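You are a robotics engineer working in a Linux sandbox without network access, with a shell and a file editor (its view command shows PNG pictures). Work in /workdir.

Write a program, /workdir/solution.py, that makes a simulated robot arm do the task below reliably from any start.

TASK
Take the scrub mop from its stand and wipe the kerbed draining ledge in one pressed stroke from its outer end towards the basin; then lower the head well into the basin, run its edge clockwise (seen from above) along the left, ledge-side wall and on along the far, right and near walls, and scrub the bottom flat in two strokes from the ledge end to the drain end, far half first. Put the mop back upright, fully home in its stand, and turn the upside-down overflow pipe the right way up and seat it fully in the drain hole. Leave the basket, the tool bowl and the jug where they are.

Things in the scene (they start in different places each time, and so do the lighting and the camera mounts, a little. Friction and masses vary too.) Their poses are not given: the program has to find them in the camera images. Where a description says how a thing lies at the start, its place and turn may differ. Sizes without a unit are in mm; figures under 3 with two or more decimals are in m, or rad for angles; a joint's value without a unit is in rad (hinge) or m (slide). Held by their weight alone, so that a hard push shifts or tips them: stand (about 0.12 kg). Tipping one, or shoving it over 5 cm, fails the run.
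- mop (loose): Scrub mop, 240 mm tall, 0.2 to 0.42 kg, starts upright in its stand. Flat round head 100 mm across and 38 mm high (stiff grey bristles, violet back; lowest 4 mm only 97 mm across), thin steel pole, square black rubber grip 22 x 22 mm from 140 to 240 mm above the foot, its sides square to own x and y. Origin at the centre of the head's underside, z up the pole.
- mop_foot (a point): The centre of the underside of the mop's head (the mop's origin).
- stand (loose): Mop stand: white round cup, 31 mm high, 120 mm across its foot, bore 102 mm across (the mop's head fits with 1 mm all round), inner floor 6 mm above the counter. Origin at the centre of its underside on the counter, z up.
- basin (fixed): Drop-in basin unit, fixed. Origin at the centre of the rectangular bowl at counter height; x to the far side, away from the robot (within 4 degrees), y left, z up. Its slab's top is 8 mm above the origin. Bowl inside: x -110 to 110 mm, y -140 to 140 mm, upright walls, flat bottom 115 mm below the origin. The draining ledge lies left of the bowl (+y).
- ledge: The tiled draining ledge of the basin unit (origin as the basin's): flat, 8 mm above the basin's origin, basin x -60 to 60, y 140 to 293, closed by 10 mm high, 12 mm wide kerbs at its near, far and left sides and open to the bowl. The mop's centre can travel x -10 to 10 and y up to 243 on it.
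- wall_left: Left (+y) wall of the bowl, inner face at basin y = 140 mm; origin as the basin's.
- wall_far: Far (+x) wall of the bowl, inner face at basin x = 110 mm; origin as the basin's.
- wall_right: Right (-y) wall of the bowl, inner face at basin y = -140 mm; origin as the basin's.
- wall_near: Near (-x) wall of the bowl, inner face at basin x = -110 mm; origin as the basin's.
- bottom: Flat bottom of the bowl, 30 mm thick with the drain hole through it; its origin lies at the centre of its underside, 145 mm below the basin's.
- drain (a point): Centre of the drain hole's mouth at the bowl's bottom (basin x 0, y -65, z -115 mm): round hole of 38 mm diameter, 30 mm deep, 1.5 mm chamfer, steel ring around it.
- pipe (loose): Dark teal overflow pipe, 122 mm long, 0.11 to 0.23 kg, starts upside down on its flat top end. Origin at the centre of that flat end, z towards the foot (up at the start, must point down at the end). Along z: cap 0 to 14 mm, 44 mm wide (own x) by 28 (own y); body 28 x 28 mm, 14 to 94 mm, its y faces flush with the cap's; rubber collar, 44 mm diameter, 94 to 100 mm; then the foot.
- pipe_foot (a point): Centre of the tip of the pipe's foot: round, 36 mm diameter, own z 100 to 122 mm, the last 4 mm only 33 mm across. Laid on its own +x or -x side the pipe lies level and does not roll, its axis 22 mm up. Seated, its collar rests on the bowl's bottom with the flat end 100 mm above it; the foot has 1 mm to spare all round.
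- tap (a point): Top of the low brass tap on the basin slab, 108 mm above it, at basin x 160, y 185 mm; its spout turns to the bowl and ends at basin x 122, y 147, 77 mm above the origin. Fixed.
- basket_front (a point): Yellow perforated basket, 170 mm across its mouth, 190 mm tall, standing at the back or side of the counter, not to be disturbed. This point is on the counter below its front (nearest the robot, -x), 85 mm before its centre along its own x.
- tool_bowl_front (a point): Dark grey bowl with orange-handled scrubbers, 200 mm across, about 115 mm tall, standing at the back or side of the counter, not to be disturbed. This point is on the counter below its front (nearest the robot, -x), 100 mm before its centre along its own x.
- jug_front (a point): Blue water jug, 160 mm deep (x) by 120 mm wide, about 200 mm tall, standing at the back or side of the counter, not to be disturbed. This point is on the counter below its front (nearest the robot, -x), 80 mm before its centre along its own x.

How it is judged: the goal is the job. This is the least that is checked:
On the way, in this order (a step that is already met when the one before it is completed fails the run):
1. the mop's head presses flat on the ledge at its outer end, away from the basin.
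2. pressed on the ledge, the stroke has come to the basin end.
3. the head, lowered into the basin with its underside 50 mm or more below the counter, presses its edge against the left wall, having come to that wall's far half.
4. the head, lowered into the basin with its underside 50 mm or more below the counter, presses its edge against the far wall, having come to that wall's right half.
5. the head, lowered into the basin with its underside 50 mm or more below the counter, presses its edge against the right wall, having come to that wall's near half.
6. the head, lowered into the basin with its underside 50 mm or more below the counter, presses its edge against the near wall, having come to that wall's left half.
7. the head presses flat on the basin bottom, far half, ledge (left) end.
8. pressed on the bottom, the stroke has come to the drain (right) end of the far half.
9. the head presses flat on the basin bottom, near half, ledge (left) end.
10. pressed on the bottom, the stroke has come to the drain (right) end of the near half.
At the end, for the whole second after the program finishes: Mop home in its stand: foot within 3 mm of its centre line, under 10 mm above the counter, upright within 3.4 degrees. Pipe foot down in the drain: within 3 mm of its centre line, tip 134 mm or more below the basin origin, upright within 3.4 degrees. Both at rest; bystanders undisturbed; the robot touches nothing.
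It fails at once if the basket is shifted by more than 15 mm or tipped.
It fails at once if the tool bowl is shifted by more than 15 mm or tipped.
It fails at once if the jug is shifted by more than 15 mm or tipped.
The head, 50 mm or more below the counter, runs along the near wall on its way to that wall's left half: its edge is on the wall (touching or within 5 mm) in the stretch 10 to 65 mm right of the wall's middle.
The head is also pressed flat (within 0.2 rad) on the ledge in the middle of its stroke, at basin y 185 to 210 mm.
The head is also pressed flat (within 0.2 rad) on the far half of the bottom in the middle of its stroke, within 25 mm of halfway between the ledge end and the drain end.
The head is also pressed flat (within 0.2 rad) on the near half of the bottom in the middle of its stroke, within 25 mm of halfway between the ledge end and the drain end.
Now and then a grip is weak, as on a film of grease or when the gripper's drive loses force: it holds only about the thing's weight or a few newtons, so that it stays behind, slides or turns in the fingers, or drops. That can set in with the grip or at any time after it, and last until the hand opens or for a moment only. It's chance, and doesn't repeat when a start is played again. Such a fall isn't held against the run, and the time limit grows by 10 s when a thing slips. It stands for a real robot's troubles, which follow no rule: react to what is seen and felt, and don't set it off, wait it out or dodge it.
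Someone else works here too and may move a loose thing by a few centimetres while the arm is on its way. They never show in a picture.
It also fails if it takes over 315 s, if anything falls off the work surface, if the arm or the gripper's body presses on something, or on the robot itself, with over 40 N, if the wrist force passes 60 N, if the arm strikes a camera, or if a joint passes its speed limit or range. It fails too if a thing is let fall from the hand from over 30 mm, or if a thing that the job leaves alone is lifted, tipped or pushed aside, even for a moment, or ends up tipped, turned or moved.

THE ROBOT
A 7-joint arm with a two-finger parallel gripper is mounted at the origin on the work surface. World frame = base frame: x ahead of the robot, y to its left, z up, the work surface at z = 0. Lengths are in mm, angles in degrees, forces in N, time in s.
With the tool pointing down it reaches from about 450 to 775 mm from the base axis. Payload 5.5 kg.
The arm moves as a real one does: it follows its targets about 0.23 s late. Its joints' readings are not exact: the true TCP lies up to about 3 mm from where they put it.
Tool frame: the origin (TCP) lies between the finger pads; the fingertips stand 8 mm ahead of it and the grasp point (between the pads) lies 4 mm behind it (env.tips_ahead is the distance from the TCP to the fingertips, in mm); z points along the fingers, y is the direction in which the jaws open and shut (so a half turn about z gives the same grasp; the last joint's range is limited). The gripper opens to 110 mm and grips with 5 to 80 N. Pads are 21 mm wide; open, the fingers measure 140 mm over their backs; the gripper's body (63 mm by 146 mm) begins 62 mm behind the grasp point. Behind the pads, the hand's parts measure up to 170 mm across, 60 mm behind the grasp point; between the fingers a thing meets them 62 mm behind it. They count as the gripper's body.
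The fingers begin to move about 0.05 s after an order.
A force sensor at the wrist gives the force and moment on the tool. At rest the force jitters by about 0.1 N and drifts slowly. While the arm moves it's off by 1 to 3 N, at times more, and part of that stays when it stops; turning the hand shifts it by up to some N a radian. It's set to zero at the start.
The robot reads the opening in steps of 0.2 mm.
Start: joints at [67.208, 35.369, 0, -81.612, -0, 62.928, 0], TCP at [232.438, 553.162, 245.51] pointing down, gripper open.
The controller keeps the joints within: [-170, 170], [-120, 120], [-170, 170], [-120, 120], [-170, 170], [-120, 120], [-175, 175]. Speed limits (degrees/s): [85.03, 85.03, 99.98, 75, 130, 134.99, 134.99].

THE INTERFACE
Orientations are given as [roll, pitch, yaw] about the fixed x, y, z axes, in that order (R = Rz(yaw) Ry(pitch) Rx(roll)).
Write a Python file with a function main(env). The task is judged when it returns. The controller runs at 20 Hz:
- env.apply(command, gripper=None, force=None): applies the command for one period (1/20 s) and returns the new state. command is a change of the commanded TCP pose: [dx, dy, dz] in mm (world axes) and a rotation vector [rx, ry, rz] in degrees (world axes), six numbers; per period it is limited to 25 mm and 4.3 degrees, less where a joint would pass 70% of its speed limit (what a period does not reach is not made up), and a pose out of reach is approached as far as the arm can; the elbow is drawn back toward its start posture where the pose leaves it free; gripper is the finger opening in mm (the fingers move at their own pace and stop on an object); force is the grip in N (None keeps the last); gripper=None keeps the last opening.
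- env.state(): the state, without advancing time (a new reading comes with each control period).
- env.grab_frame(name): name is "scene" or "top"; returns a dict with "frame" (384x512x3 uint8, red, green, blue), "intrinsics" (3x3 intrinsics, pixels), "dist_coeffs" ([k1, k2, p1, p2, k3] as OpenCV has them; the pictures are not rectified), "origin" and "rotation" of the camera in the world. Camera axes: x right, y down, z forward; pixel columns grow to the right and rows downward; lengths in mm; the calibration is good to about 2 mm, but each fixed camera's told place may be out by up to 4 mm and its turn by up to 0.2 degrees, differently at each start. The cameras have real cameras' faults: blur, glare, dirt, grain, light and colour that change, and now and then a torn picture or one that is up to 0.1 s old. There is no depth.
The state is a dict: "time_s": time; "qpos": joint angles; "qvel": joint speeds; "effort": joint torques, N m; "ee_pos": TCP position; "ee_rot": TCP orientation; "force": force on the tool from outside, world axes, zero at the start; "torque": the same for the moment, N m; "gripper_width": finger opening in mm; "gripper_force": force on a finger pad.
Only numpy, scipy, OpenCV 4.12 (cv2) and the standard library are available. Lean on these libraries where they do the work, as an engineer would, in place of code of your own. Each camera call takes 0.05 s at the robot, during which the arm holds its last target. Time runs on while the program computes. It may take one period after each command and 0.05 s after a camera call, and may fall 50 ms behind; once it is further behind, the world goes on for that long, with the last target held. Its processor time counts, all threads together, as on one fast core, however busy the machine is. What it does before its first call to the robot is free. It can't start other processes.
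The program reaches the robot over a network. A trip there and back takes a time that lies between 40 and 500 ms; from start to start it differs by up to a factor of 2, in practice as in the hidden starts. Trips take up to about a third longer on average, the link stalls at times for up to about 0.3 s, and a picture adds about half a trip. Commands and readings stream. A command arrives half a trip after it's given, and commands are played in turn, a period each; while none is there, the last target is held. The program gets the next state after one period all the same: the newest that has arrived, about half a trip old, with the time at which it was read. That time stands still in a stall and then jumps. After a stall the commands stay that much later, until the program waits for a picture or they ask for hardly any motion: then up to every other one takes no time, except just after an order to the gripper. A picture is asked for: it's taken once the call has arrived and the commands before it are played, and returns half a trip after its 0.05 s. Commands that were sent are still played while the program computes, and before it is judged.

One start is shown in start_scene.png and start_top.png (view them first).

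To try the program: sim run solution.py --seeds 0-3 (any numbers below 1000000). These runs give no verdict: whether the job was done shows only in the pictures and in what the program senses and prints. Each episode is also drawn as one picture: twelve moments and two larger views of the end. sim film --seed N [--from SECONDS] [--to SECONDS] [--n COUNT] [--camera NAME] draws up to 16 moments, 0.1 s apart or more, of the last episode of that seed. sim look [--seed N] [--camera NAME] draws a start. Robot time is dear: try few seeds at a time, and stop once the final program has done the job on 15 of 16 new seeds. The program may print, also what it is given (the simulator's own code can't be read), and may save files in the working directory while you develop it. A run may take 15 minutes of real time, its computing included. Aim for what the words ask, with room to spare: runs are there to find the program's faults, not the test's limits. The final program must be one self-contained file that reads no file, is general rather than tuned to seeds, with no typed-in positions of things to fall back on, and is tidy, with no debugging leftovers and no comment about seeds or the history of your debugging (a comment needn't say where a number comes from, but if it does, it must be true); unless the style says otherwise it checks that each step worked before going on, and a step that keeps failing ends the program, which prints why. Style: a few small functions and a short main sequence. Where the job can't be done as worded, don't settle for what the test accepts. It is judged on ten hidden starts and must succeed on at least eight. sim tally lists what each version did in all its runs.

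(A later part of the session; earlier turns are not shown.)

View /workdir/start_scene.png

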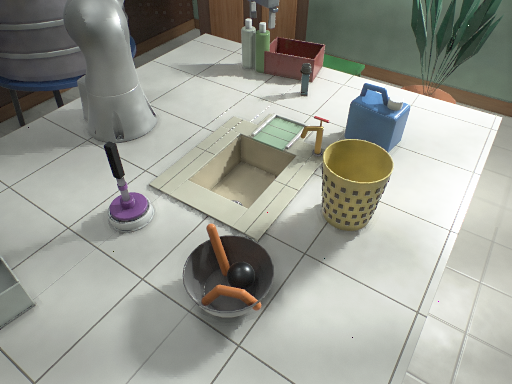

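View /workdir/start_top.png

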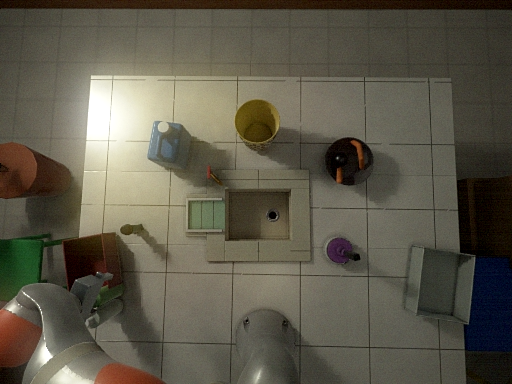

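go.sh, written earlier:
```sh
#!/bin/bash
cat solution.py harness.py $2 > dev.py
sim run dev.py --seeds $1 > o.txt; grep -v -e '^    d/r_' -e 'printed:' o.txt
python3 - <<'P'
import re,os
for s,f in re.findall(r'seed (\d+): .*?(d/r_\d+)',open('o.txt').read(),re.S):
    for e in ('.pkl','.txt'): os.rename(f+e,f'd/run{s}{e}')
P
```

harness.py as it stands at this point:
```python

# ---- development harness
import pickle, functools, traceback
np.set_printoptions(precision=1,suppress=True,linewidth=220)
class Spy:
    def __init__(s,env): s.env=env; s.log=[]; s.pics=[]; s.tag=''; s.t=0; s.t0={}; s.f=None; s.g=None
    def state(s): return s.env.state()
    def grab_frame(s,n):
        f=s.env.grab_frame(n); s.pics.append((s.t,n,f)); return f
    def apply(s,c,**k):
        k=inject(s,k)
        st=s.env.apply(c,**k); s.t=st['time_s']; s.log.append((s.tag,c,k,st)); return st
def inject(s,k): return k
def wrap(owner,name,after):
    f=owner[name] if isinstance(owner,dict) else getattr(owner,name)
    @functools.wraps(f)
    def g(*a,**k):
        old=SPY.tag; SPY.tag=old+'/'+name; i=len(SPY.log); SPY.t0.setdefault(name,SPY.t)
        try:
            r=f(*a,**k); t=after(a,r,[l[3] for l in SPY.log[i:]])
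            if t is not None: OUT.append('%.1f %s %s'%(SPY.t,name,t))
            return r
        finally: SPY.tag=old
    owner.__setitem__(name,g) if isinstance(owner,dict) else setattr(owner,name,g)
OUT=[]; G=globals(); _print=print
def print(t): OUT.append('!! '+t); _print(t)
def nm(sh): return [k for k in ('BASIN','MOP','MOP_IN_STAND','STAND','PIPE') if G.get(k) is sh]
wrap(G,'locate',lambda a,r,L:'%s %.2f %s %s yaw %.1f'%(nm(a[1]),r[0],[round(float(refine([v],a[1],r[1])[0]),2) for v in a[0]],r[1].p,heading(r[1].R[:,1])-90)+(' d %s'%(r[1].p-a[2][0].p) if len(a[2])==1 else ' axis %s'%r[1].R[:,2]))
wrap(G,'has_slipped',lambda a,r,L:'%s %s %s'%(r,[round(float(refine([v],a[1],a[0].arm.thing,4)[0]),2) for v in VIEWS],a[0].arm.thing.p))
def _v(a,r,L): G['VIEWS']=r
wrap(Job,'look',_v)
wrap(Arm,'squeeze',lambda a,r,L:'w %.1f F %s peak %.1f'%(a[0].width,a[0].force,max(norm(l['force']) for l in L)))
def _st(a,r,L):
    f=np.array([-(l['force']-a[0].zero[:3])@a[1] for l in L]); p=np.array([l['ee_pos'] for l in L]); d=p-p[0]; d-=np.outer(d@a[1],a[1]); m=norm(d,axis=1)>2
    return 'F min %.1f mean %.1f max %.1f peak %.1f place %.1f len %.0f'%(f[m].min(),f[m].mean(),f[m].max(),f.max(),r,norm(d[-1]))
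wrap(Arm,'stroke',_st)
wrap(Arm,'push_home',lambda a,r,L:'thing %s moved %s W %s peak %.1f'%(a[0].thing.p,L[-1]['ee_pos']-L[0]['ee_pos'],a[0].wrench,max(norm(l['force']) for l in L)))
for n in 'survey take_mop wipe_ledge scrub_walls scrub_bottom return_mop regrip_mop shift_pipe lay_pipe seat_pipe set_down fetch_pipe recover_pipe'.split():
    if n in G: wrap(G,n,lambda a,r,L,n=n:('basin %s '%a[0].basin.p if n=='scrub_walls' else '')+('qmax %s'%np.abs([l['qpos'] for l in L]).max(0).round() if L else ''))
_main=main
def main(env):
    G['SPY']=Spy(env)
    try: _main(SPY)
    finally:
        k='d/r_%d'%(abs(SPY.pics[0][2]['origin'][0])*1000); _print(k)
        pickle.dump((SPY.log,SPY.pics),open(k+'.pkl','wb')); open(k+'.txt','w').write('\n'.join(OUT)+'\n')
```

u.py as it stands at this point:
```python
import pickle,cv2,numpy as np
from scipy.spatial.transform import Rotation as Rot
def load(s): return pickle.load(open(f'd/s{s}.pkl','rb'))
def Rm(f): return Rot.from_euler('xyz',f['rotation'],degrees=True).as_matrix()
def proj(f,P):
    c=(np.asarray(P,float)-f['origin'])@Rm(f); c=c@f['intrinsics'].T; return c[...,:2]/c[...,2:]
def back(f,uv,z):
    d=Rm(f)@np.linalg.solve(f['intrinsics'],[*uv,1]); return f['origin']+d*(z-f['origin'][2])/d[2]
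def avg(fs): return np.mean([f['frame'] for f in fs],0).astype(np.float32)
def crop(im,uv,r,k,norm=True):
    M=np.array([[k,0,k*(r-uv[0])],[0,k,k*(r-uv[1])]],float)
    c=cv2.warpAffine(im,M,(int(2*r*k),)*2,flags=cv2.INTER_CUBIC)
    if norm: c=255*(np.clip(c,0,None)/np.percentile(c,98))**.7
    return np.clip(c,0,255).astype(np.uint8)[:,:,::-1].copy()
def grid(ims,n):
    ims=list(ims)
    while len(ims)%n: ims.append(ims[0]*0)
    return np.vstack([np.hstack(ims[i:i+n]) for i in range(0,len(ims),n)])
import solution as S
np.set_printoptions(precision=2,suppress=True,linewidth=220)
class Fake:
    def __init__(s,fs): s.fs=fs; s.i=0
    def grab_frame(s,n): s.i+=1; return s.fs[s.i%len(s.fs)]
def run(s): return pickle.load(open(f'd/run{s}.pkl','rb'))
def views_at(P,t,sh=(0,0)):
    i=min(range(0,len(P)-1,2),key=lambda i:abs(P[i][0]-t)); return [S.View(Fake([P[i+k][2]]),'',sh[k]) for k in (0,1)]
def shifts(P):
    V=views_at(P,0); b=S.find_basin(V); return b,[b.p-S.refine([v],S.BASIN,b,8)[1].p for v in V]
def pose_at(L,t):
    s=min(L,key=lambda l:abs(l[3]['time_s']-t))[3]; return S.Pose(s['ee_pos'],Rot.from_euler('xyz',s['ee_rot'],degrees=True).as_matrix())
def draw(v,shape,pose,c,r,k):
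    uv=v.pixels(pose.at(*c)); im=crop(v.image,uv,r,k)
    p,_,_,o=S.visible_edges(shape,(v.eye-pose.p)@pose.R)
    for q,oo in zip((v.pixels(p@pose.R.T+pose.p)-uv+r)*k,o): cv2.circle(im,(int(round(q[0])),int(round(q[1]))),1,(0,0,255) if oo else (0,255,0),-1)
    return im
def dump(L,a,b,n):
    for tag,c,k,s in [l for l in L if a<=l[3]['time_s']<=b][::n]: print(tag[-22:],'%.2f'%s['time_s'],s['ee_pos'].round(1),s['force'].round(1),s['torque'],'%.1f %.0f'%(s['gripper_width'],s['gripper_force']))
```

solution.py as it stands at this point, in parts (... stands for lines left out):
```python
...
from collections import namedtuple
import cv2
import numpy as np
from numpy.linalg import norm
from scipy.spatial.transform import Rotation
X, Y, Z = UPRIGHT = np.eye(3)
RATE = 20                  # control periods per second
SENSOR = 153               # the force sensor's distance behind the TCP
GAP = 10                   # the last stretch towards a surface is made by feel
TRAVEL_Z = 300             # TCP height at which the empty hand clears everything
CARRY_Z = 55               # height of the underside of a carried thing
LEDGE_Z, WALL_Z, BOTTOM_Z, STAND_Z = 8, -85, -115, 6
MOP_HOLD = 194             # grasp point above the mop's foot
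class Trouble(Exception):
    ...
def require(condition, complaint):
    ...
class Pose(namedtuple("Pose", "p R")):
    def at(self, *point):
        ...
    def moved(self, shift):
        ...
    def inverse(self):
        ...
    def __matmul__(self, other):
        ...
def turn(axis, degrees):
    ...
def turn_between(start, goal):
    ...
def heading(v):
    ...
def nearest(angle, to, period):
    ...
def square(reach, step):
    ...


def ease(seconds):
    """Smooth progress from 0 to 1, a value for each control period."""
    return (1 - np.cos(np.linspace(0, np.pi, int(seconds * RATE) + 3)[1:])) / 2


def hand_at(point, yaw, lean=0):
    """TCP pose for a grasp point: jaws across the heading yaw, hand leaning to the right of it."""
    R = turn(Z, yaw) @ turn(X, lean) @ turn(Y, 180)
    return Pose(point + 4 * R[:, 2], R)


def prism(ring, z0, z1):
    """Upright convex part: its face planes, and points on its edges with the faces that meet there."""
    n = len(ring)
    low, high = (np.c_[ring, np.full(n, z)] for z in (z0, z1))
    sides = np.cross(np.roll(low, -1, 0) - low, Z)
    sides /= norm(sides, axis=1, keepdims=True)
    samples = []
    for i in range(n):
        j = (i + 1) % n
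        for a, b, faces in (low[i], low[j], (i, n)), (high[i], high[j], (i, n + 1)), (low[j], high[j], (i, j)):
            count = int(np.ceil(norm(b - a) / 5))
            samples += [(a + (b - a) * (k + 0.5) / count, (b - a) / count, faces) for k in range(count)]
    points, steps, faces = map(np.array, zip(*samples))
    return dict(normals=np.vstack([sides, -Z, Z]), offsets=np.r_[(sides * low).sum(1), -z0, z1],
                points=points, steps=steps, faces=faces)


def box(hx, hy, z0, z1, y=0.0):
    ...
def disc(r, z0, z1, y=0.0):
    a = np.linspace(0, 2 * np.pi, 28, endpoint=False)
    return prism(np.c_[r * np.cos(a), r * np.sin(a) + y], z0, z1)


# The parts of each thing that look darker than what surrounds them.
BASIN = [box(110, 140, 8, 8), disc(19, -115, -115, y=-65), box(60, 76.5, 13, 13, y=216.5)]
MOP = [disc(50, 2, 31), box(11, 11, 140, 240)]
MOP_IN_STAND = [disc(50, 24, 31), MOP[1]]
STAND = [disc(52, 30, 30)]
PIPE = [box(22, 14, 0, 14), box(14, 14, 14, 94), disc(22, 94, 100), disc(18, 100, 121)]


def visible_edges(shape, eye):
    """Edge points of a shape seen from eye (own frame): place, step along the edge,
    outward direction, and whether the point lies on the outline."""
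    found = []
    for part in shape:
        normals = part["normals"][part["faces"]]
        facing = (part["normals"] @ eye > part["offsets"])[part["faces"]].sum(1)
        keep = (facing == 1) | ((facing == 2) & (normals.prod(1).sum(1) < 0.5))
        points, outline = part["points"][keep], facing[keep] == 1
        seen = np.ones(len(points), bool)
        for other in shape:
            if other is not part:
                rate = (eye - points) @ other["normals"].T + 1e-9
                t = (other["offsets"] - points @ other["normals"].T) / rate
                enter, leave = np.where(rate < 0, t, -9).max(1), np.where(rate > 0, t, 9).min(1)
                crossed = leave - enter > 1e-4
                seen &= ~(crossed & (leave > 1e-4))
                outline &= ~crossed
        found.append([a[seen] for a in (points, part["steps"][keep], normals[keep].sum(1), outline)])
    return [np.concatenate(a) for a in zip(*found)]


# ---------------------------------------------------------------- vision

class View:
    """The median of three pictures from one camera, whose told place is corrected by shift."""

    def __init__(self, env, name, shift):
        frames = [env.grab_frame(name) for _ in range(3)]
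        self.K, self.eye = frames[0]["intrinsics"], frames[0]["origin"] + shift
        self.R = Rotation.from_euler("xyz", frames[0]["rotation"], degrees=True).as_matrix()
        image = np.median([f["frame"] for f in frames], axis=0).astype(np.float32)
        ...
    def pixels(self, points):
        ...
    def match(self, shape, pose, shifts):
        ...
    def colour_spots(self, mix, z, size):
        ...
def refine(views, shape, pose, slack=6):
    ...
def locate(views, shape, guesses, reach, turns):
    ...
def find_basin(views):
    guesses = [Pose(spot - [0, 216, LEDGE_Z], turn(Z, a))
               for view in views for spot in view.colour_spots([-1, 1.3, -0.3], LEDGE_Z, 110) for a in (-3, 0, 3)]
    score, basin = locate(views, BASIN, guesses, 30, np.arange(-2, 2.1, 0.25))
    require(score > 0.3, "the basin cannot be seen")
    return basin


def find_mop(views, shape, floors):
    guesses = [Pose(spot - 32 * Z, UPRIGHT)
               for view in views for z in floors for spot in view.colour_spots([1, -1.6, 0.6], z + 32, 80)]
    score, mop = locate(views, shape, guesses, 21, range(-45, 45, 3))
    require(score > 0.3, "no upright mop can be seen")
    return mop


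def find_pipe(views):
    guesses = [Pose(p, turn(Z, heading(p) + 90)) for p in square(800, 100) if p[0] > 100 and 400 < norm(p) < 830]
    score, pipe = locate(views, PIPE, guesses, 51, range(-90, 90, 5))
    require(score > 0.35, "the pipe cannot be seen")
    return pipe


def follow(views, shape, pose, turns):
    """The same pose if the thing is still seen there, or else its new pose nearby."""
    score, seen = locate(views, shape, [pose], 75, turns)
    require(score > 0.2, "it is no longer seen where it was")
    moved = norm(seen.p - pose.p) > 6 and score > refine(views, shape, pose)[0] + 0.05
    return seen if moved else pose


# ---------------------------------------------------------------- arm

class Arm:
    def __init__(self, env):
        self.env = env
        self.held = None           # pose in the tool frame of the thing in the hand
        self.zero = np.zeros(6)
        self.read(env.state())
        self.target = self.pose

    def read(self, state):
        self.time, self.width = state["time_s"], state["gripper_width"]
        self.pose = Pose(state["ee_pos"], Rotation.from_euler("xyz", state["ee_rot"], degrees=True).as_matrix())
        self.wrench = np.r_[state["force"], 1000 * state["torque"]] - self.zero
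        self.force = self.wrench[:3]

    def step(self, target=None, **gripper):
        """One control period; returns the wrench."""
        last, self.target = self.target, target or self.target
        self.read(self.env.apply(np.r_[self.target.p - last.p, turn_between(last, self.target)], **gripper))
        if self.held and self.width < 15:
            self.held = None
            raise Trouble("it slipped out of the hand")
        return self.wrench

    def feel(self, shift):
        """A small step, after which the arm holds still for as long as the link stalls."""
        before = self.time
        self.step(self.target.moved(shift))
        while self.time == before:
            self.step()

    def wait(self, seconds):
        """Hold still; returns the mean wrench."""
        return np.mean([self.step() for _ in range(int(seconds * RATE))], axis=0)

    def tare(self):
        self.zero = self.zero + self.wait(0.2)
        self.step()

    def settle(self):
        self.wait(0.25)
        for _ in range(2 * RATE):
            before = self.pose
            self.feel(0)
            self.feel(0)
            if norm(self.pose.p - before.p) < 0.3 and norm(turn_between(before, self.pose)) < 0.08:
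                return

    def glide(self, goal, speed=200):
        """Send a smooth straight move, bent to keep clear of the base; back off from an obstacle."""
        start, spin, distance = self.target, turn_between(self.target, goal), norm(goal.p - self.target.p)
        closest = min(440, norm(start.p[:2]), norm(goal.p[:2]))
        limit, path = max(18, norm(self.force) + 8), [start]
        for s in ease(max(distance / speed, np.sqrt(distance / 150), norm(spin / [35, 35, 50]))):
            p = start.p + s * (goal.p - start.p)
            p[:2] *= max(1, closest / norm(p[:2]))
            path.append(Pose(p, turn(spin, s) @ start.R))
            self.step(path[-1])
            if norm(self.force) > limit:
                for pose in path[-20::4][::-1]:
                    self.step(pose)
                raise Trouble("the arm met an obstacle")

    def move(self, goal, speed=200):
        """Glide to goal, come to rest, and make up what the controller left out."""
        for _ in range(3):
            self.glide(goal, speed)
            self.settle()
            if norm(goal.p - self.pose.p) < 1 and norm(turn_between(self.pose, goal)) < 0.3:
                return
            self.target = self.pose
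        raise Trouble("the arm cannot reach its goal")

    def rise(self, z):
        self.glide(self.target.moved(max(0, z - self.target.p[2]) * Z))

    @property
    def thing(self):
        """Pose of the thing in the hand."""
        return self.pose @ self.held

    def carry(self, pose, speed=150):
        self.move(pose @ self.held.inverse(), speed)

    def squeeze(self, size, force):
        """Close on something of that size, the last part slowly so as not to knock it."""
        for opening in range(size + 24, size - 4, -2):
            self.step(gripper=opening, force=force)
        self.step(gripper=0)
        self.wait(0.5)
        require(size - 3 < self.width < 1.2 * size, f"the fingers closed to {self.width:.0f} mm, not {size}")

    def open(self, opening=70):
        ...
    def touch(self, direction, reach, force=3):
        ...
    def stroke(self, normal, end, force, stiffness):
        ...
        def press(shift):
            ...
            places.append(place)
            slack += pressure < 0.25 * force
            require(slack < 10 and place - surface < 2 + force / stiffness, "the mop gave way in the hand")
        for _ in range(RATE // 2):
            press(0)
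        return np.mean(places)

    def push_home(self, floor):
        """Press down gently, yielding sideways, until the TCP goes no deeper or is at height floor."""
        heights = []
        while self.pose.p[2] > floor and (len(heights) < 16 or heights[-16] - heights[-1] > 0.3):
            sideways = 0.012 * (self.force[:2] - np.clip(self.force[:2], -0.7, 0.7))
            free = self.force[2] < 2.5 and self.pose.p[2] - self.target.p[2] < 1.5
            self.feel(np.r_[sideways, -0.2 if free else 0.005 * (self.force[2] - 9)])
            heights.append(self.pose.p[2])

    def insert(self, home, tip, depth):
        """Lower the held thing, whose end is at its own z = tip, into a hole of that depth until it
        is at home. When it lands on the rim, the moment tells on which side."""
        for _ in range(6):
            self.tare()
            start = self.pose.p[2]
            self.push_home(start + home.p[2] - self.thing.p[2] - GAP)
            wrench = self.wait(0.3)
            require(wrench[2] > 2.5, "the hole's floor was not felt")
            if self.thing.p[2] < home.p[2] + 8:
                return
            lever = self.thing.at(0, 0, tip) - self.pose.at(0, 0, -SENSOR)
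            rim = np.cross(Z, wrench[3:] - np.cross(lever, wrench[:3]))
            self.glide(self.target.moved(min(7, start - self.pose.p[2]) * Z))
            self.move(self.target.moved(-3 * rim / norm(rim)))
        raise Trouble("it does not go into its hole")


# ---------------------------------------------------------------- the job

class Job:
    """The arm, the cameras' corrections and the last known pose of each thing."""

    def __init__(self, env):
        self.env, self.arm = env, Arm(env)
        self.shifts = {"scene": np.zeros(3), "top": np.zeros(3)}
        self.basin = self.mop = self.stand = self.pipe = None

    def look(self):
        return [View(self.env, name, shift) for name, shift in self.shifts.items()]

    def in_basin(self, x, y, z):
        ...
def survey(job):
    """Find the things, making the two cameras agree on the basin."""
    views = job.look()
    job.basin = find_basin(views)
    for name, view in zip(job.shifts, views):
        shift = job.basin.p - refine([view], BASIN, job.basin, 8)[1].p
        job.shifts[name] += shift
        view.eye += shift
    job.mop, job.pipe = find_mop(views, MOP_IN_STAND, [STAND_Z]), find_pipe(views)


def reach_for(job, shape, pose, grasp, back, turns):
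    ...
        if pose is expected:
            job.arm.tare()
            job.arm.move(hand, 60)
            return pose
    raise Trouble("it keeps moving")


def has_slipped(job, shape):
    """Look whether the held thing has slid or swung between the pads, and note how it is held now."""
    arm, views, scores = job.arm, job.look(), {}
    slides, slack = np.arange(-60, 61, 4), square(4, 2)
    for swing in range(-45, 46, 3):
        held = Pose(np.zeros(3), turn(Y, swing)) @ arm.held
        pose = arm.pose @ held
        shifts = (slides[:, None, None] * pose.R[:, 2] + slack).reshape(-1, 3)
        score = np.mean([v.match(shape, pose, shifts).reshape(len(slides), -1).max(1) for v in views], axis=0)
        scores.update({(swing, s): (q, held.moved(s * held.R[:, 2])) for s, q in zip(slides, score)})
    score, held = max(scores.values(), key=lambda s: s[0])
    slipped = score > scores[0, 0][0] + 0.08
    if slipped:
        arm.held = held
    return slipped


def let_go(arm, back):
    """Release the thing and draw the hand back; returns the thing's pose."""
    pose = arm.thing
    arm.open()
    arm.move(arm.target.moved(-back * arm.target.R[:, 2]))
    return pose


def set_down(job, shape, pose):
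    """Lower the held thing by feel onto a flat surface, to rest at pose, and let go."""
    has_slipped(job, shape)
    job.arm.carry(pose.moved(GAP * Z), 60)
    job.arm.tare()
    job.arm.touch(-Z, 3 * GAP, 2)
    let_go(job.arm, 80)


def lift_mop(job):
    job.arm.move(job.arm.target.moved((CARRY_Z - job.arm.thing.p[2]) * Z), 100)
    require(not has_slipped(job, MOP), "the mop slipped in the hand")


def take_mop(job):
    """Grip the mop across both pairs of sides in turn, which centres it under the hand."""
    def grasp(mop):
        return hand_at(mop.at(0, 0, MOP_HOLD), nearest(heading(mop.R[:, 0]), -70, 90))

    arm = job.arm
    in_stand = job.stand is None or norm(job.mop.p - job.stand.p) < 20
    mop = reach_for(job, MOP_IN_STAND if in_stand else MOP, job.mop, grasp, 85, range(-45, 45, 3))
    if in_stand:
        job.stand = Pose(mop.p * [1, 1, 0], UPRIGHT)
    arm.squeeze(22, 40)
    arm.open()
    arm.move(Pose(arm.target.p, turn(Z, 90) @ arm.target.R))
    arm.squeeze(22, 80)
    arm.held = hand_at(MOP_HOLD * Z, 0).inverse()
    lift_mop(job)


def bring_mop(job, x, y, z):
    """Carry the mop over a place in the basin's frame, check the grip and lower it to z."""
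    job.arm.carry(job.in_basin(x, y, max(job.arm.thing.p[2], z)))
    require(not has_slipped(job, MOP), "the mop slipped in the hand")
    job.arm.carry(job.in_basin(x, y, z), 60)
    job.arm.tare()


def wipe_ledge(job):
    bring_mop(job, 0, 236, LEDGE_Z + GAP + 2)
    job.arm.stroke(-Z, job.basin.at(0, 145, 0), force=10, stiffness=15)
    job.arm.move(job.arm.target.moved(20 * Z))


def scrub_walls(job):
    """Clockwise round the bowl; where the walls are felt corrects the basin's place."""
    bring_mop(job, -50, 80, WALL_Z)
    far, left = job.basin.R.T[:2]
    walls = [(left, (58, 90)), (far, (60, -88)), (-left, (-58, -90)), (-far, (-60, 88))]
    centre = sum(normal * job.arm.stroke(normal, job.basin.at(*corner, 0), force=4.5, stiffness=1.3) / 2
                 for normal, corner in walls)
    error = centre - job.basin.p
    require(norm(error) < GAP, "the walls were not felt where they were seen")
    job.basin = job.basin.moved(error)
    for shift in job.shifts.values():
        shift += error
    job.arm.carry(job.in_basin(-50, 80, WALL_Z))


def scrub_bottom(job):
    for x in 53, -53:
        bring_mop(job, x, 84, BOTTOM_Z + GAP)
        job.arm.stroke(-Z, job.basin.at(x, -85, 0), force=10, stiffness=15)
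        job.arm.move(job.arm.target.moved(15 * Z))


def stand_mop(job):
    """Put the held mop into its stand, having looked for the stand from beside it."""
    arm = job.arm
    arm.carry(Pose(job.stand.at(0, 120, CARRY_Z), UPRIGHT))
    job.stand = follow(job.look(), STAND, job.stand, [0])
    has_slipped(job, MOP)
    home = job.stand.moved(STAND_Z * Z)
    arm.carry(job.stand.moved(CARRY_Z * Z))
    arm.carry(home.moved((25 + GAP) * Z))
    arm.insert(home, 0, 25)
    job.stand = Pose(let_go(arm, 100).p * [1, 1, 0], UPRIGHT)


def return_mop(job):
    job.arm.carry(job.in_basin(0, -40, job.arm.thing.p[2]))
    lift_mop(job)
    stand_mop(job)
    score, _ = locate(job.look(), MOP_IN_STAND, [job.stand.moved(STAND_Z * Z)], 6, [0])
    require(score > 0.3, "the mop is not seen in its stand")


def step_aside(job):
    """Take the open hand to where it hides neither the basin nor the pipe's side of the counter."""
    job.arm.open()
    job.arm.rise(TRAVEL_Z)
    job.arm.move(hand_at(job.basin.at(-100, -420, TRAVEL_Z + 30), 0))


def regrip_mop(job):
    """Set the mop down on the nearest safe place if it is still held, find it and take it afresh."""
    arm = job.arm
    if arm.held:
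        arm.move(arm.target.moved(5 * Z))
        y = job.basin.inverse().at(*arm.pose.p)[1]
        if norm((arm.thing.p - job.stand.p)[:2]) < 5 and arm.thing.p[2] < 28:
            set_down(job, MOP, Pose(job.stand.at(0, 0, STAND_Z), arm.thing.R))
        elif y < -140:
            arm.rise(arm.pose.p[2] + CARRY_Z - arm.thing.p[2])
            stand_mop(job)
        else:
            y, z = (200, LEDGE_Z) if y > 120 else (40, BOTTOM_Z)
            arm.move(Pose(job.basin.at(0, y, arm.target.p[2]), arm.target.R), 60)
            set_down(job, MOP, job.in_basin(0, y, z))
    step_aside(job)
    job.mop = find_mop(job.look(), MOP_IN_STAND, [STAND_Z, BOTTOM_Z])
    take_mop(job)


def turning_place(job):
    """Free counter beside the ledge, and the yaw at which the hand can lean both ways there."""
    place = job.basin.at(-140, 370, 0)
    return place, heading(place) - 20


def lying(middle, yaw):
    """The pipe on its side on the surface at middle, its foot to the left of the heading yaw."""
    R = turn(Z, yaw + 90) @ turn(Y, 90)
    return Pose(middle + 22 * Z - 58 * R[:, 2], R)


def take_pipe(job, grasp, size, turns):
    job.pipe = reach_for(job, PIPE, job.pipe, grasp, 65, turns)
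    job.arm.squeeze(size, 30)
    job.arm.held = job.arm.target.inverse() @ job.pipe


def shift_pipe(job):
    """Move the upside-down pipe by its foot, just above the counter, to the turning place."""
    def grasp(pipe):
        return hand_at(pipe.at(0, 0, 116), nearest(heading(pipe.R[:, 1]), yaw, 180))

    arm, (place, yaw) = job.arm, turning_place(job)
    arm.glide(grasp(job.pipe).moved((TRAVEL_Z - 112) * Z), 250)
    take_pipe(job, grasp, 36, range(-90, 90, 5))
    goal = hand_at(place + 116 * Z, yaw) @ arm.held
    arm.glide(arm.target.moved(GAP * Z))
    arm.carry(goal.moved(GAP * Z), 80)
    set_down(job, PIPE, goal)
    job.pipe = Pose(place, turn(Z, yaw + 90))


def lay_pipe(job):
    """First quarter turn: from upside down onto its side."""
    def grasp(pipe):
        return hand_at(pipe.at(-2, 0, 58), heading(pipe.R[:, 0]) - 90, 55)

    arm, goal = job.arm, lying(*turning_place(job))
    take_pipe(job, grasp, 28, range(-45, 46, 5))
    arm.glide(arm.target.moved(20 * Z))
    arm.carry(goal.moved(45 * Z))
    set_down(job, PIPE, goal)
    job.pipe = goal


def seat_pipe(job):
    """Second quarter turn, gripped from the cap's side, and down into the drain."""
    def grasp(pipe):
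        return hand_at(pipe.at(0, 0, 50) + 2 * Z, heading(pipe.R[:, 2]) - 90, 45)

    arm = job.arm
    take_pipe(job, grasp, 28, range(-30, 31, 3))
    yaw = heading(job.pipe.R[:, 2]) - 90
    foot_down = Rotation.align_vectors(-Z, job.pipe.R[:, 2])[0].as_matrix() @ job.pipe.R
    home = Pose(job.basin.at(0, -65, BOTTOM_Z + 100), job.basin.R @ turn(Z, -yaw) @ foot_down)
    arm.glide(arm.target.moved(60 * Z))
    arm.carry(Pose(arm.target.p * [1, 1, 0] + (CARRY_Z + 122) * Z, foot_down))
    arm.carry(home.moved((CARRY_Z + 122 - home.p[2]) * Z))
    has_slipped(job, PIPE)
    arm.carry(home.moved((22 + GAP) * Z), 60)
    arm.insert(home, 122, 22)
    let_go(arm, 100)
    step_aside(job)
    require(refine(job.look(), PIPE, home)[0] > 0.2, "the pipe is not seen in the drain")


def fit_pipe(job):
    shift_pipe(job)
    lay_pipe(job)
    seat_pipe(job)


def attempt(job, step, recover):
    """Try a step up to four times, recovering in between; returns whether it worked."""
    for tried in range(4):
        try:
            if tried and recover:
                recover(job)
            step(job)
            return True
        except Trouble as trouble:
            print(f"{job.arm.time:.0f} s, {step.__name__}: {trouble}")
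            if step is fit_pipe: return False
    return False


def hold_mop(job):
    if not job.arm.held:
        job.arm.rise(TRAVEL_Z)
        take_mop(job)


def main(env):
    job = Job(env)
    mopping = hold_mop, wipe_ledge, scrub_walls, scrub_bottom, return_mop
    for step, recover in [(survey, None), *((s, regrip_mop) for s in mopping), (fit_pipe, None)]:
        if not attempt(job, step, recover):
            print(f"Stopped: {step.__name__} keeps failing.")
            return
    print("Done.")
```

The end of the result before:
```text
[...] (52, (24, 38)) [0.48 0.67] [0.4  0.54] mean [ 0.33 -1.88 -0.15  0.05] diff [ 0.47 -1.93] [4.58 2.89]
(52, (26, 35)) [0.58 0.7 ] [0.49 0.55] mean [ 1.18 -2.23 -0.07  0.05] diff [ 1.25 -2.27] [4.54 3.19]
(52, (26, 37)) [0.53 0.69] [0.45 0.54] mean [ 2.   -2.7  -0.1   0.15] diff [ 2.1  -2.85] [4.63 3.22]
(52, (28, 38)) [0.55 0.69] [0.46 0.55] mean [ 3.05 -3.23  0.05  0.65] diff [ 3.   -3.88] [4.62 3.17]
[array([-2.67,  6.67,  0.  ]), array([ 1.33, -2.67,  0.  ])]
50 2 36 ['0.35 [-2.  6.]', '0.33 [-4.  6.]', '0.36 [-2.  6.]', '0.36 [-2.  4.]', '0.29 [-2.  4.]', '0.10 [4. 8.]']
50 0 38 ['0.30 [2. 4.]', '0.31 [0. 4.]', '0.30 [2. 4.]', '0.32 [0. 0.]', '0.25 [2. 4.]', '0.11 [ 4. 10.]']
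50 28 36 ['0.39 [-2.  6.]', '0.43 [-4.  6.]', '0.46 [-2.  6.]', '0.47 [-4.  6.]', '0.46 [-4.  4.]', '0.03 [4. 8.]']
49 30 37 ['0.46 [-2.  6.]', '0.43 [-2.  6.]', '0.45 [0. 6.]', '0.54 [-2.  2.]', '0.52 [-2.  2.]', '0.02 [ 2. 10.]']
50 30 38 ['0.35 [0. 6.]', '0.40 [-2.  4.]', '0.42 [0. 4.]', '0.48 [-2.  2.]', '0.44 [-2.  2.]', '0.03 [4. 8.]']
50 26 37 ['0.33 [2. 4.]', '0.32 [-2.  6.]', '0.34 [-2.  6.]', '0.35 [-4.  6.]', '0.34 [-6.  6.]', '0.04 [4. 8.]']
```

```bash
cd /workdir; python3 - <<'E'
t=open('solution.py').read()
def rep(a,b):
    global t
    assert a in t,a
    t=t.replace(a,b)
def span(a,b,new):
    global t
    i=t.index(a); j=t.index(b,i) if b else len(t); t=t[:i]+new+t[j:]
rep("""MOP = [disc(50, 2, 31), box(11, 11, 140, 240)]
MOP_IN_STAND = [disc(50, 24, 31), MOP[1]]
""","""MOP = [disc(50, 24, 36), box(11, 11, 140, 240)]
MOP_BACK = [disc(49, 30, 37)]
""")
rep('''"""The median of three pictures from one camera, whose told place is corrected by shift."""''','''"""The median of three pictures from one camera, whose told place is corrected by shift.
    Its edges are taken from a grey picture in which violet counts as dark."""''')
span("def find_mop(","def follow(",'''def find_mop(views, floors):
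    guesses = [Pose(spot - 32 * Z, UPRIGHT)
               for view in views for z in floors for spot in view.colour_spots([1, -1.6, 0.6], z + 32, 80)]
    score, mop = locate(views, MOP, guesses, 21, range(-45, 45, 3))
    require(score > 0.25, "no upright mop can be seen")
    return mop


def find_pipe(views):
    guesses = [Pose(p, turn(Z, heading(p) + 90)) for p in square(800, 100) if p[0] > 100 and 400 < norm(p) < 830]
    score, pipe = locate(views, PIPE, guesses, 51, range(-90, 90, 5))
    require(score > 0.35, "the pipe cannot be seen")
    return pipe


''')
rep('''        self.time, self.width = state["time_s"], state["gripper_width"]''','''        self.time, self.width, self.grip = state["time_s"], state["gripper_width"], state["gripper_force"]''')
rep('''not {size}")
''','''not {size}")
        require(self.grip > 0.8 * force, "the grip is weak")
''')
span("    def push_home(","# ---------------------------------------------------------------- the job",'''    def push_home(self, floor):
        """Press down gently, yielding sideways, until the held thing sticks or is at height floor."""
        blocked = 0
        while self.thing.p[2] > floor and blocked < 1.2 * RATE:
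            sideways = 0.012 * (self.force[:2] - np.clip(self.force[:2], -0.7, 0.7))
            free = self.force[2] < 3 and self.pose.p[2] - self.target.p[2] < 2
            self.feel(np.r_[sideways, -0.22 if free else 0.006 * (self.force[2] - 9)])
            blocked = blocked + 1 if self.force[2] > 3 else 0

    def insert(self, home, tip):
        """Lower the held thing, whose lower end is at its own z = tip, into its hole.
        When it lands on the rim, the moment tells on which side, and it moves away from there."""
        for _ in range(6):
            self.tare()
            self.push_home(home.p[2] - 6)
            wrench = self.wait(0.3)
            if self.thing.p[2] < home.p[2] + 6:
                return
            lever = self.thing.at(0, 0, tip) - self.pose.at(0, 0, -SENSOR)
            rim = np.cross(Z, wrench[3:] - np.cross(lever, wrench[:3]))
            self.glide(self.target.moved(6 * Z))
            self.move(self.target.moved(-3 * rim / norm(rim)))
        raise Trouble("it does not go into its hole")


''')
rep("""        self.basin = self.mop = self.stand = self.pipe = None

    def look(self):
        return [View(self.env, name, shift) for name, shift in self.shifts.items()]
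""","""        self.mop_bias = np.zeros(3)     # where the held mop is seen, less where the arm has it
        self.basin = self.mop = self.stand = self.pipe = None

    def look(self, cameras=("scene", "top")):
        return [View(self.env, name, self.shifts[name]) for name in cameras]
""")
rep("find_mop(views, MOP_IN_STAND, [STAND_Z])","find_mop(views, [STAND_Z])")
span("def has_slipped(",None,'''def has_slipped(job, shape):
    """Look whether the held thing has slid or swung between the pads, and note how it is held now."""
    arm, [view], fits = job.arm, job.look(["scene"]), {}
    slides = np.arange(-60, 61, 3)
    slack = square(3, 1.5) + job.mop_bias if shape is MOP_BACK else square(5, 2.5)
    for swing in np.arange(-42, 43, 1.5):
        held = Pose(np.zeros(3), turn(Y, swing)) @ arm.held
        pose = arm.pose @ held
        shifts = (slides[:, None, None] * pose.R[:, 2] + slack).reshape(-1, 3)
        scores = view.match(shape, pose, shifts).reshape(len(slides), -1)
        fits.update({(swing, s): (q.max() + q.mean() / 4, held.moved(s * held.R[:, 2])) for s, q in zip(slides, scores)})
    score, held = max(fits.values(), key=lambda fit: fit[0])
    slipped = score > max(0.3, fits[0, 0][0] + 0.2)
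    if slipped:
        arm.held = held
    return slipped


def let_go(arm):
    """Release the thing and draw the hand back; returns the thing's pose."""
    pose = arm.thing
    arm.open()
    arm.glide(arm.target.moved(-85 * arm.target.R[:, 2]))
    return pose


def set_down(job, shape, pose):
    """Lower the held thing by feel onto a flat surface, to rest at pose, and let go."""
    has_slipped(job, shape)
    job.arm.carry(pose.moved(GAP * Z), 60)
    job.arm.tare()
    job.arm.touch(-Z, 3 * GAP, 2)
    let_go(job.arm)


def step_aside(job):
    """Take the open hand to where it hides neither the basin nor the counter beside the ledge."""
    job.arm.open()
    job.arm.rise(TRAVEL_Z)
    job.arm.move(hand_at(job.basin.at(-100, -420, TRAVEL_Z + 30), 0), 250)


# ---------------------------------------------------------------- mop

def check_mop(job):
    require(not has_slipped(job, MOP_BACK), "the mop slipped in the hand")


def take_mop(job):
    """Grip the mop across both pairs of sides in turn, which centres it under the hand, and lift it."""
    def grasp(mop):
        return hand_at(mop.at(0, 0, MOP_HOLD), nearest(heading(mop.R[:, 0]), -90, 90))

    arm = job.arm
    if arm.held:
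        return
    arm.rise(job.mop.p[2] + TRAVEL_Z - 20)
    mop = reach_for(job, MOP, job.mop, grasp, 85, range(-45, 45, 3))
    if job.stand is None or norm(mop.p - job.stand.p) < 60:
        job.stand = Pose(mop.p * [1, 1, 0], UPRIGHT)
    arm.squeeze(22, 40)
    arm.open()
    arm.move(Pose(arm.target.p, turn(Z, 90) @ arm.target.R))
    arm.squeeze(22, 80)
    arm.held = hand_at(MOP_HOLD * Z, 0).inverse()
    score, seen = refine(job.look(["scene"]), MOP_BACK, arm.thing, 9)
    if score > 0.25:
        job.mop_bias = seen.p - arm.thing.p
    arm.move(arm.target.moved((CARRY_Z - STAND_Z) * Z), 100)
    check_mop(job)


def wipe(job, start, end, z):
    """One stroke with the head pressed flat on a surface of the basin at height z."""
    job.arm.carry(job.in_basin(*start, z + GAP), 60)
    job.arm.tare()
    job.arm.stroke(-Z, job.basin.at(*end, z), force=10, stiffness=15)
    job.arm.move(job.arm.target.moved(20 * Z))


def check_mop_over(job, x, y):
    job.arm.carry(job.in_basin(x, y, job.arm.thing.p[2]))
    check_mop(job)


def wipe_ledge(job):
    job.arm.lift(CARRY_Z)
    check_mop_over(job, 0, 236)
    wipe(job, (0, 236), (0, 145), LEDGE_Z)


def scrub_walls(job):
    """Clockwise round the bowl, the jaws turned to face each wall so that the mop cannot swing.
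    Where the walls are felt corrects the basin's place and the cameras."""
    arm, (far, left, _), centre = job.arm, job.basin.R.T, np.zeros(3)
    check_mop_over(job, -48, 78)
    arm.carry(job.in_basin(-52, 82, WALL_Z), 60)
    for wall, onward, quarter in (left, far, 90), (far, -left, -90), (-left, -far, 90), (-far, left, -90):
        corner = (wall + onward) @ job.basin.R * [58, 88, 0] + WALL_Z * Z
        arm.tare()
        centre += wall * arm.stroke(wall, job.basin.at(*corner), force=6, stiffness=1.6) / 2
        lever = arm.thing.p + 50 * wall - arm.pose.at(0, 0, -SENSOR)
        twist = arm.wrench[3:] @ lever / norm(lever)
        arm.glide(arm.target.moved(-6 * wall - 5 * onward))
        require(abs(twist) < 80, "the mop's head trails behind the hand")
        arm.move(Pose(arm.target.p, turn(Z, quarter) @ arm.target.R))
    error = centre - job.basin.p
    require(norm(error) < GAP, "the walls were not felt where they were seen")
    job.basin = job.basin.moved(error)
    job.mop_bias += error
    for shift in job.shifts.values():
        shift += error


def scrub_bottom(job):
    for x in 53, -53:
        check_mop_over(job, -53, 84)
        job.arm.carry(job.in_basin(x, 84, job.arm.thing.p[2]))
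        wipe(job, (x, 84), (x, -85), BOTTOM_Z)


def leave_basin(job):
    job.arm.carry(job.in_basin(0, -40, job.arm.thing.p[2]))
    job.arm.lift(CARRY_Z)
    check_mop(job)


def stand_mop(job):
    """Put the mop into its stand, having looked for the stand from beside it."""
    arm = job.arm
    arm.lift(CARRY_Z)
    arm.carry(job.stand.moved([20, 120, CARRY_Z]))
    job.stand = follow(job.look(["scene"]), STAND, job.stand, [0])
    has_slipped(job, MOP_BACK)
    home = job.stand.moved(STAND_Z * Z)
    arm.carry(job.stand.moved(CARRY_Z * Z))
    arm.carry(home.moved((25 + GAP) * Z))
    arm.insert(home, 0)
    job.stand = Pose(let_go(arm).p * [1, 1, 0], UPRIGHT)
    arm.settle()
    score, job.mop = locate(job.look(), MOP, [job.stand.moved(STAND_Z * Z)], 6, range(-15, 16, 3))
    require(score > 0.3, "the mop is not seen in its stand")


def regrip_mop(job):
    """Set the mop down on the nearest safe place, or look for it if it is lost, and take it afresh."""
    arm = job.arm
    y = job.basin.inverse().at(*arm.pose.p)[1]
    if not arm.held:
        step_aside(job)
        job.mop = find_mop(job.look(), [STAND_Z, BOTTOM_Z])
    elif y < -140 and arm.thing.p[2] < 25:
        job.mop = job.stand.moved(STAND_Z * Z)._replace(R=turn(Z, heading(arm.thing.R[:, 1])))
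        set_down(job, MOP_BACK, arm.thing.moved((STAND_Z - arm.thing.p[2]) * Z))
    elif y < -140:
        stand_mop(job)
    else:
        job.mop = job.in_basin(0, 200, LEDGE_Z) if y > 120 else job.in_basin(-15, 50, BOTTOM_Z)
        arm.glide(arm.target.moved(GAP * Z))
        arm.move(Pose(np.r_[job.mop.p[:2], arm.target.p[2]], arm.target.R), 60)
        job.mop = Pose(job.mop.p, turn(Z, heading(arm.thing.R[:, 1]) - 90))
        set_down(job, MOP_BACK, job.mop)
    take_mop(job)


# ---------------------------------------------------------------- pipe

def turning_place(job):
    """Free counter beside the ledge, and the yaw at which the hand can lean both ways there."""
    place = job.basin.at(-140, 370, 0)
    return place, heading(place) - 20


def lying(middle, yaw):
    """The pipe on its side on the surface at middle, its foot to the left of the heading yaw."""
    R = turn(Z, yaw + 90) @ turn(Y, 90)
    return Pose(middle + 22 * Z - 58 * R[:, 2], R)


def seated(job):
    return Pose(job.basin.at(0, -65, BOTTOM_Z + 100), job.basin.R @ turn(Z, 90) @ turn(Y, 180))


def take_pipe(job, grasp, size, turns):
    job.pipe = reach_for(job, PIPE, job.pipe, grasp, 65, turns)
    job.arm.squeeze(size, 30)
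    job.arm.held = job.arm.target.inverse() @ job.pipe


def shift_pipe(job):
    """Move the upside-down pipe by its foot, just above the counter, to the turning place."""
    def grasp(pipe):
        return hand_at(pipe.at(0, 0, 116), nearest(heading(pipe.R[:, 1]), yaw, 180))

    arm, (place, yaw) = job.arm, turning_place(job)
    arm.travel(grasp(job.pipe))
    take_pipe(job, grasp, 36, range(-90, 90, 5))
    goal = hand_at(place + 116 * Z, yaw) @ arm.held
    arm.glide(arm.target.moved(GAP * Z))
    arm.carry(goal.moved(GAP * Z), 80)
    set_down(job, PIPE, goal)
    job.pipe = Pose(place, turn(Z, yaw + 90))


def lay_pipe(job):
    """First quarter turn: from upside down onto its side."""
    def grasp(pipe):
        return hand_at(pipe.at(-2, 0, 58), heading(pipe.R[:, 0]) - 90, 55)

    arm, goal = job.arm, lying(*turning_place(job))
    take_pipe(job, grasp, 28, range(-45, 46, 5))
    arm.glide(arm.target.moved(20 * Z))
    arm.carry(goal.moved(45 * Z))
    set_down(job, PIPE, goal)
    job.pipe = goal


def fetch_pipe(job):
    """Bring a pipe that lies anywhere to the turning place."""
    def grasp(pipe):
        across = nearest(heading(pipe.R[:, 2]) - 90, yaw, 360)
        return hand_at(pipe.at(0, 0, 58) + 2 * Z, across - np.copysign(90, across - yaw))

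    arm, (place, yaw) = job.arm, turning_place(job)
    arm.travel(grasp(job.pipe))
    take_pipe(job, grasp, 28, range(-30, 31, 3))
    arm.lift(CARRY_Z)
    job.pipe = lying(place, yaw)
    arm.carry(job.pipe.moved((CARRY_Z - 22) * Z))
    set_down(job, PIPE, job.pipe)


def raise_pipe(job):
    """Second quarter turn, gripped from the cap's side: from its side to foot down."""
    def grasp(pipe):
        return hand_at(pipe.at(0, 0, 50) + 2 * Z, heading(pipe.R[:, 2]), 45)

    arm = job.arm
    take_pipe(job, grasp, 28, range(-30, 31, 3))
    arm.glide(arm.target.moved(60 * Z))
    arm.carry(Pose(np.r_[arm.target.p[:2], CARRY_Z + 122], seated(job).R))


def lift_pipe(job):
    """Take a pipe that stands on its foot by its cap."""
    def grasp(pipe):
        return hand_at(pipe.at(0, 0, 15), heading(pipe.R[:, 1]) - 90)

    yaw = nearest(heading(job.pipe.R[:, 0]), 45, 180)
    job.pipe = Pose(job.pipe.p, turn(Z, yaw) @ turn(Y, 180))
    job.arm.travel(grasp(job.pipe))
    take_pipe(job, grasp, 28, range(-30, 31, 5))
    job.arm.lift(CARRY_Z + 122)


def seat_pipe(job):
    arm, home = job.arm, seated(job)
    arm.carry(Pose(np.r_[home.p[:2], CARRY_Z + 122], home.R))
    has_slipped(job, PIPE)
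    arm.carry(home.moved((22 + GAP) * Z), 60)
    arm.insert(home, 122)
    let_go(arm)
    step_aside(job)
    require(refine(job.look(), PIPE, home)[0] > 0.25, "the pipe is not seen in the drain")


def fit_pipe(job):
    """Bring the pipe into the drain from however it stands or lies."""
    axis, ready = job.pipe.R[:, 2], lying(*turning_place(job))
    if axis[2] < -0.5:
        if norm(job.pipe.p - seated(job).p) < 8:
            return
        lift_pipe(job)
    else:
        if axis[2] > 0.5:
            shift_pipe(job)
            lay_pipe(job)
        elif norm(job.pipe.p - ready.p) > 50 or axis @ ready.R[:, 2] < 0.9:
            fetch_pipe(job)
        else:
            job.arm.travel(hand_at(ready.p, heading(axis)))
        raise_pipe(job)
    seat_pipe(job)


def recover_pipe(job):
    """Put the pipe down if it is still held, then look for it round where the hand last was."""
    arm, (place, yaw) = job.arm, turning_place(job)
    if arm.held and arm.thing.R[2, 2] > 0.9:
        set_down(job, PIPE, Pose(arm.thing.p * [1, 1, 0], turn(Z, heading(arm.thing.R[:, 0]))))
    elif arm.held:
        arm.rise(150)
        arm.carry(lying(place, yaw).moved(100 * Z))
        set_down(job, PIPE, lying(place, yaw))
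    step_aside(job)
    guesses = [seated(job)]
    for near in square(100, 100) + arm.last_grip * [1, 1, 0]:
        x, y, _ = abs(job.basin.inverse().at(*near))
        for floor in [near] + [near + BOTTOM_Z * Z] * bool(x < 150 and y < 180):
            guesses += [Pose(floor, UPRIGHT), Pose(floor + 122 * Z, turn(Y, 180))]
            guesses += [lying(floor, a) for a in range(0, 360, 15)]
    score, job.pipe = locate(job.look(), PIPE, guesses, 51, range(-9, 10, 3))
    require(score > 0.3, "the pipe cannot be seen")


# ---------------------------------------------------------------- sequence

def attempt(job, step, recover):
    """Try a step up to four times, recovering in between; returns whether it worked."""
    for tried in range(4):
        try:
            if tried and recover:
                recover(job)
            step(job)
            return True
        except Trouble as trouble:
            print(f"{job.arm.time:.0f} s, {step.__name__}: {trouble}")
    return False


def main(env):
    job = Job(env)
    mopping = take_mop, wipe_ledge, scrub_walls, scrub_bottom, leave_basin, stand_mop
    for step, recover in [(survey, None), *((s, regrip_mop) for s in mopping), (fit_pipe, recover_pipe)]:
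        if not attempt(job, step, recover):
            print(f"Stopped: {step.__name__} keeps failing.")
            return
    print("Done.")
''')
# the hand leans about its jaw axis, backwards from the heading
span("def hand_at(","def prism(",'''def hand_at(point, yaw, lean=0):
    """TCP pose for a grasp point: jaws across the heading yaw, fingers leaning towards it."""
    R = turn(Z, yaw) @ turn(Y, 180 - lean)
    return Pose(point + 4 * R[:, 2], R)


''')
rep("heading(pipe.R[:, 0]) - 90, 55)","heading(pipe.R[:, 0]), 55)")
rep("""    @property
    def thing(self):""","""    def travel(self, goal):
        \"\"\"Go over everything to above goal.\"\"\"
        self.rise(TRAVEL_Z)
        self.glide(Pose(np.r_[goal.p[:2], TRAVEL_Z], goal.R), 250)

    @property
    def thing(self):""")
rep("""    def squeeze(self""","""    def lift(self, z):
        \"\"\"Raise the held thing's origin to height z.\"\"\"
        if self.thing.p[2] < z - 3:
            self.carry(self.thing.moved((z - self.thing.p[2]) * Z), 100)

    def squeeze(self""")
rep("""        self.force = self.wrench[:3]
""","""        self.force = self.wrench[:3]
        if self.width < 50:
            self.last_grip = self.pose.p
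""")
open('solution.py','w').write(t)
h=open('harness.py').read()
h=h.replace("'MOP_IN_STAND',","").replace("return_mop regrip_mop","stand_mop regrip_mop raise_pipe lift_pipe")
h=h.replace("[round(float(refine([v],a[1],a[0].arm.thing,4)[0]),2) for v in VIEWS],a[0].arm.thing.p))","['%.2f %s'%(q[0],q[1].p-a[0].arm.thing.p-a[0].mop_bias*(a[1] is MOP_BACK)) for q in [refine(VIEWS,a[1],a[0].arm.thing,9)]],a[0].arm.thing.p))")
h=h.replace("('basin %s '%a[0].basin.p if n=='scrub_walls' else '')","('basin %s '%a[0].basin.p if n=='scrub_walls' else 'seen %s '%[round(float(refine([v],PIPE,seated(a[0]))[0]),2) for v in VIEWS] if n=='seat_pipe' else '')")
h=h.replace("len %.0f'%(","len %.0f twist %.0f'%(").replace("r,norm(d[-1]))","r,norm(d[-1]),a[0].wrench[3:]@(a[0].thing.p+50*a[1]-a[0].pose.at(0,0,-SENSOR))/347)")
open('harness.py','w').write(h)
u=open('u.py').read()
u=u.replace("i=min(range(0,len(P)-1,2),key","i=min([i for i in range(len(P)-1) if P[i+1][1]=='top'],key"); open('u.py','w').write(u)
E
time ./go.sh 1; cat d/run1.txt
```

```text
seed 1: ran (128.47 s, 6.82 s of it while the program computed)
  peaks (forces smoothed over 0.04 s; joint_speed as a share of its limit): {'wrist_N': 15.83, 'joint_speed': 0.7}
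    48 s, scrub_walls: the mop's head trails behind the hand
    57 s, scrub_walls: it is no longer seen where it was
    73 s, scrub_walls: the fingers closed to 26 mm, not 22
    127 s, scrub_walls: the mop's head trails behind the hand
    Stopped: scrub_walls keeps failing.
seed 1 drawn, picture: /workdir/pics/film_25_1.png
1 run
0.0 locate ['BASIN'] 0.55 [0.5, 0.6] [530.4  67.9   0. ] yaw 3.5 axis [0. 0. 1.]
0.0 locate ['MOP'] 0.59 [0.55, 0.63] [ 425.3 -335.9    6. ] yaw -9.0 axis [0. 0. 1.]
0.0 locate ['PIPE'] 0.54 [0.41, 0.67] [417.1 530.3   0. ] yaw -233.7 axis [0. 0. 1.]
0.0 survey 
10.5 locate ['MOP'] 0.55 [0.55, 0.54] [ 425.6 -335.9    6. ] yaw -15.0 d [0.3 0.1 0. ]
15.2 squeeze w 22.0 F [-0.2  0.3  0. ] peak 2.3
19.4 squeeze w 21.5 F [-0.2 -1.5 -2.3] peak 2.6
21.2 has_slipped False ['0.47 [-1.5  1.5  0. ]'] [ 425.2 -335.8   54.7]
21.2 take_mop qmax [ 67.  35.  37. 108.  16.  68.  58.]
26.9 has_slipped False ['0.58 [-3.  0.  0.]'] [515.9 303.3  54.5]
35.1 stroke F min 2.5 mean 8.9 max 10.6 peak 10.6 place -7.4 len 91 twist -3
36.1 wipe_ledge qmax [ 41.  39.  11. 106.   6.  63.  30.]
37.6 has_slipped False ['0.54 [-4.5  0.   0. ]'] [477.7 143.   26.6]
47.6 stroke F min 4.3 mean 5.7 max 6.9 peak 6.9 place 126.4 len 110 twist -223
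!! 48 s, scrub_walls: the mop's head trails behind the hand
50.1 has_slipped False ['-0.05 [-7.5 -3.   0. ]'] [512.5 117.  -75.1]
54.1 set_down qmax [ 13.  42.   0. 100.   0.  45.   9.]
57.0 locate ['MOP'] 0.14 [-0.0, 0.29] [ 508.4  123.9 -115. ] yaw 27.5 d [-4.  7.  0.]
!! 57 s, scrub_walls: it is no longer seen where it was
63.2 locate ['MOP'] 0.33 [0.28, 0.39] [ 466.4  112.  -115. ] yaw 36.0 axis [0. 0. 1.]
68.3 locate ['MOP'] 0.26 [0.33, 0.18] [ 482.6   95.5 -115. ] yaw 36.0 d [ 16.3 -16.5   0. ]
!! 73 s, scrub_walls: the fingers closed to 26 mm, not 22
77.3 locate ['MOP'] 0.37 [0.34, 0.41] [ 463.4  107.9 -115. ] yaw 24.0 axis [0. 0. 1.]
82.3 locate ['MOP'] 0.24 [0.33, 0.15] [ 478.2   90.3 -115. ] yaw 39.0 d [ 14.8 -17.6   0. ]
87.0 squeeze w 24.9 F [2.9 1.3 1. ] peak 3.8
91.1 squeeze w 22.4 F [ 1.6 -0.8 -0.6] peak 1.5
93.0 has_slipped False ['0.39 [ 0.  -1.5  0. ]'] [463.3 107.7 -66.2]
93.0 take_mop qmax [ 36.  40.  17. 109.  20.  71.  78.]
93.0 regrip_mop qmax [ 36.  40.  17. 109.  20.  71.  78.]
95.1 has_slipped False ['0.11 [ 0.  -4.5  0. ]'] [477.5 142.5 -66.3]
103.8 stroke F min 4.6 mean 5.8 max 6.5 peak 6.5 place 125.7 len 110 twist 16
116.3 stroke F min 3.4 mean 5.5 max 6.7 peak 6.7 place 599.4 len 173 twist 80
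126.8 stroke F min 2.8 mean 5.2 max 6.6 peak 6.6 place 63.0 len 119 twist 161
!! 127 s, scrub_walls: the mop's head trails behind the hand
!! Stopped: scrub_walls keeps failing.

real	1m12.529s
user	0m0.040s
sys	0m0.019s
```

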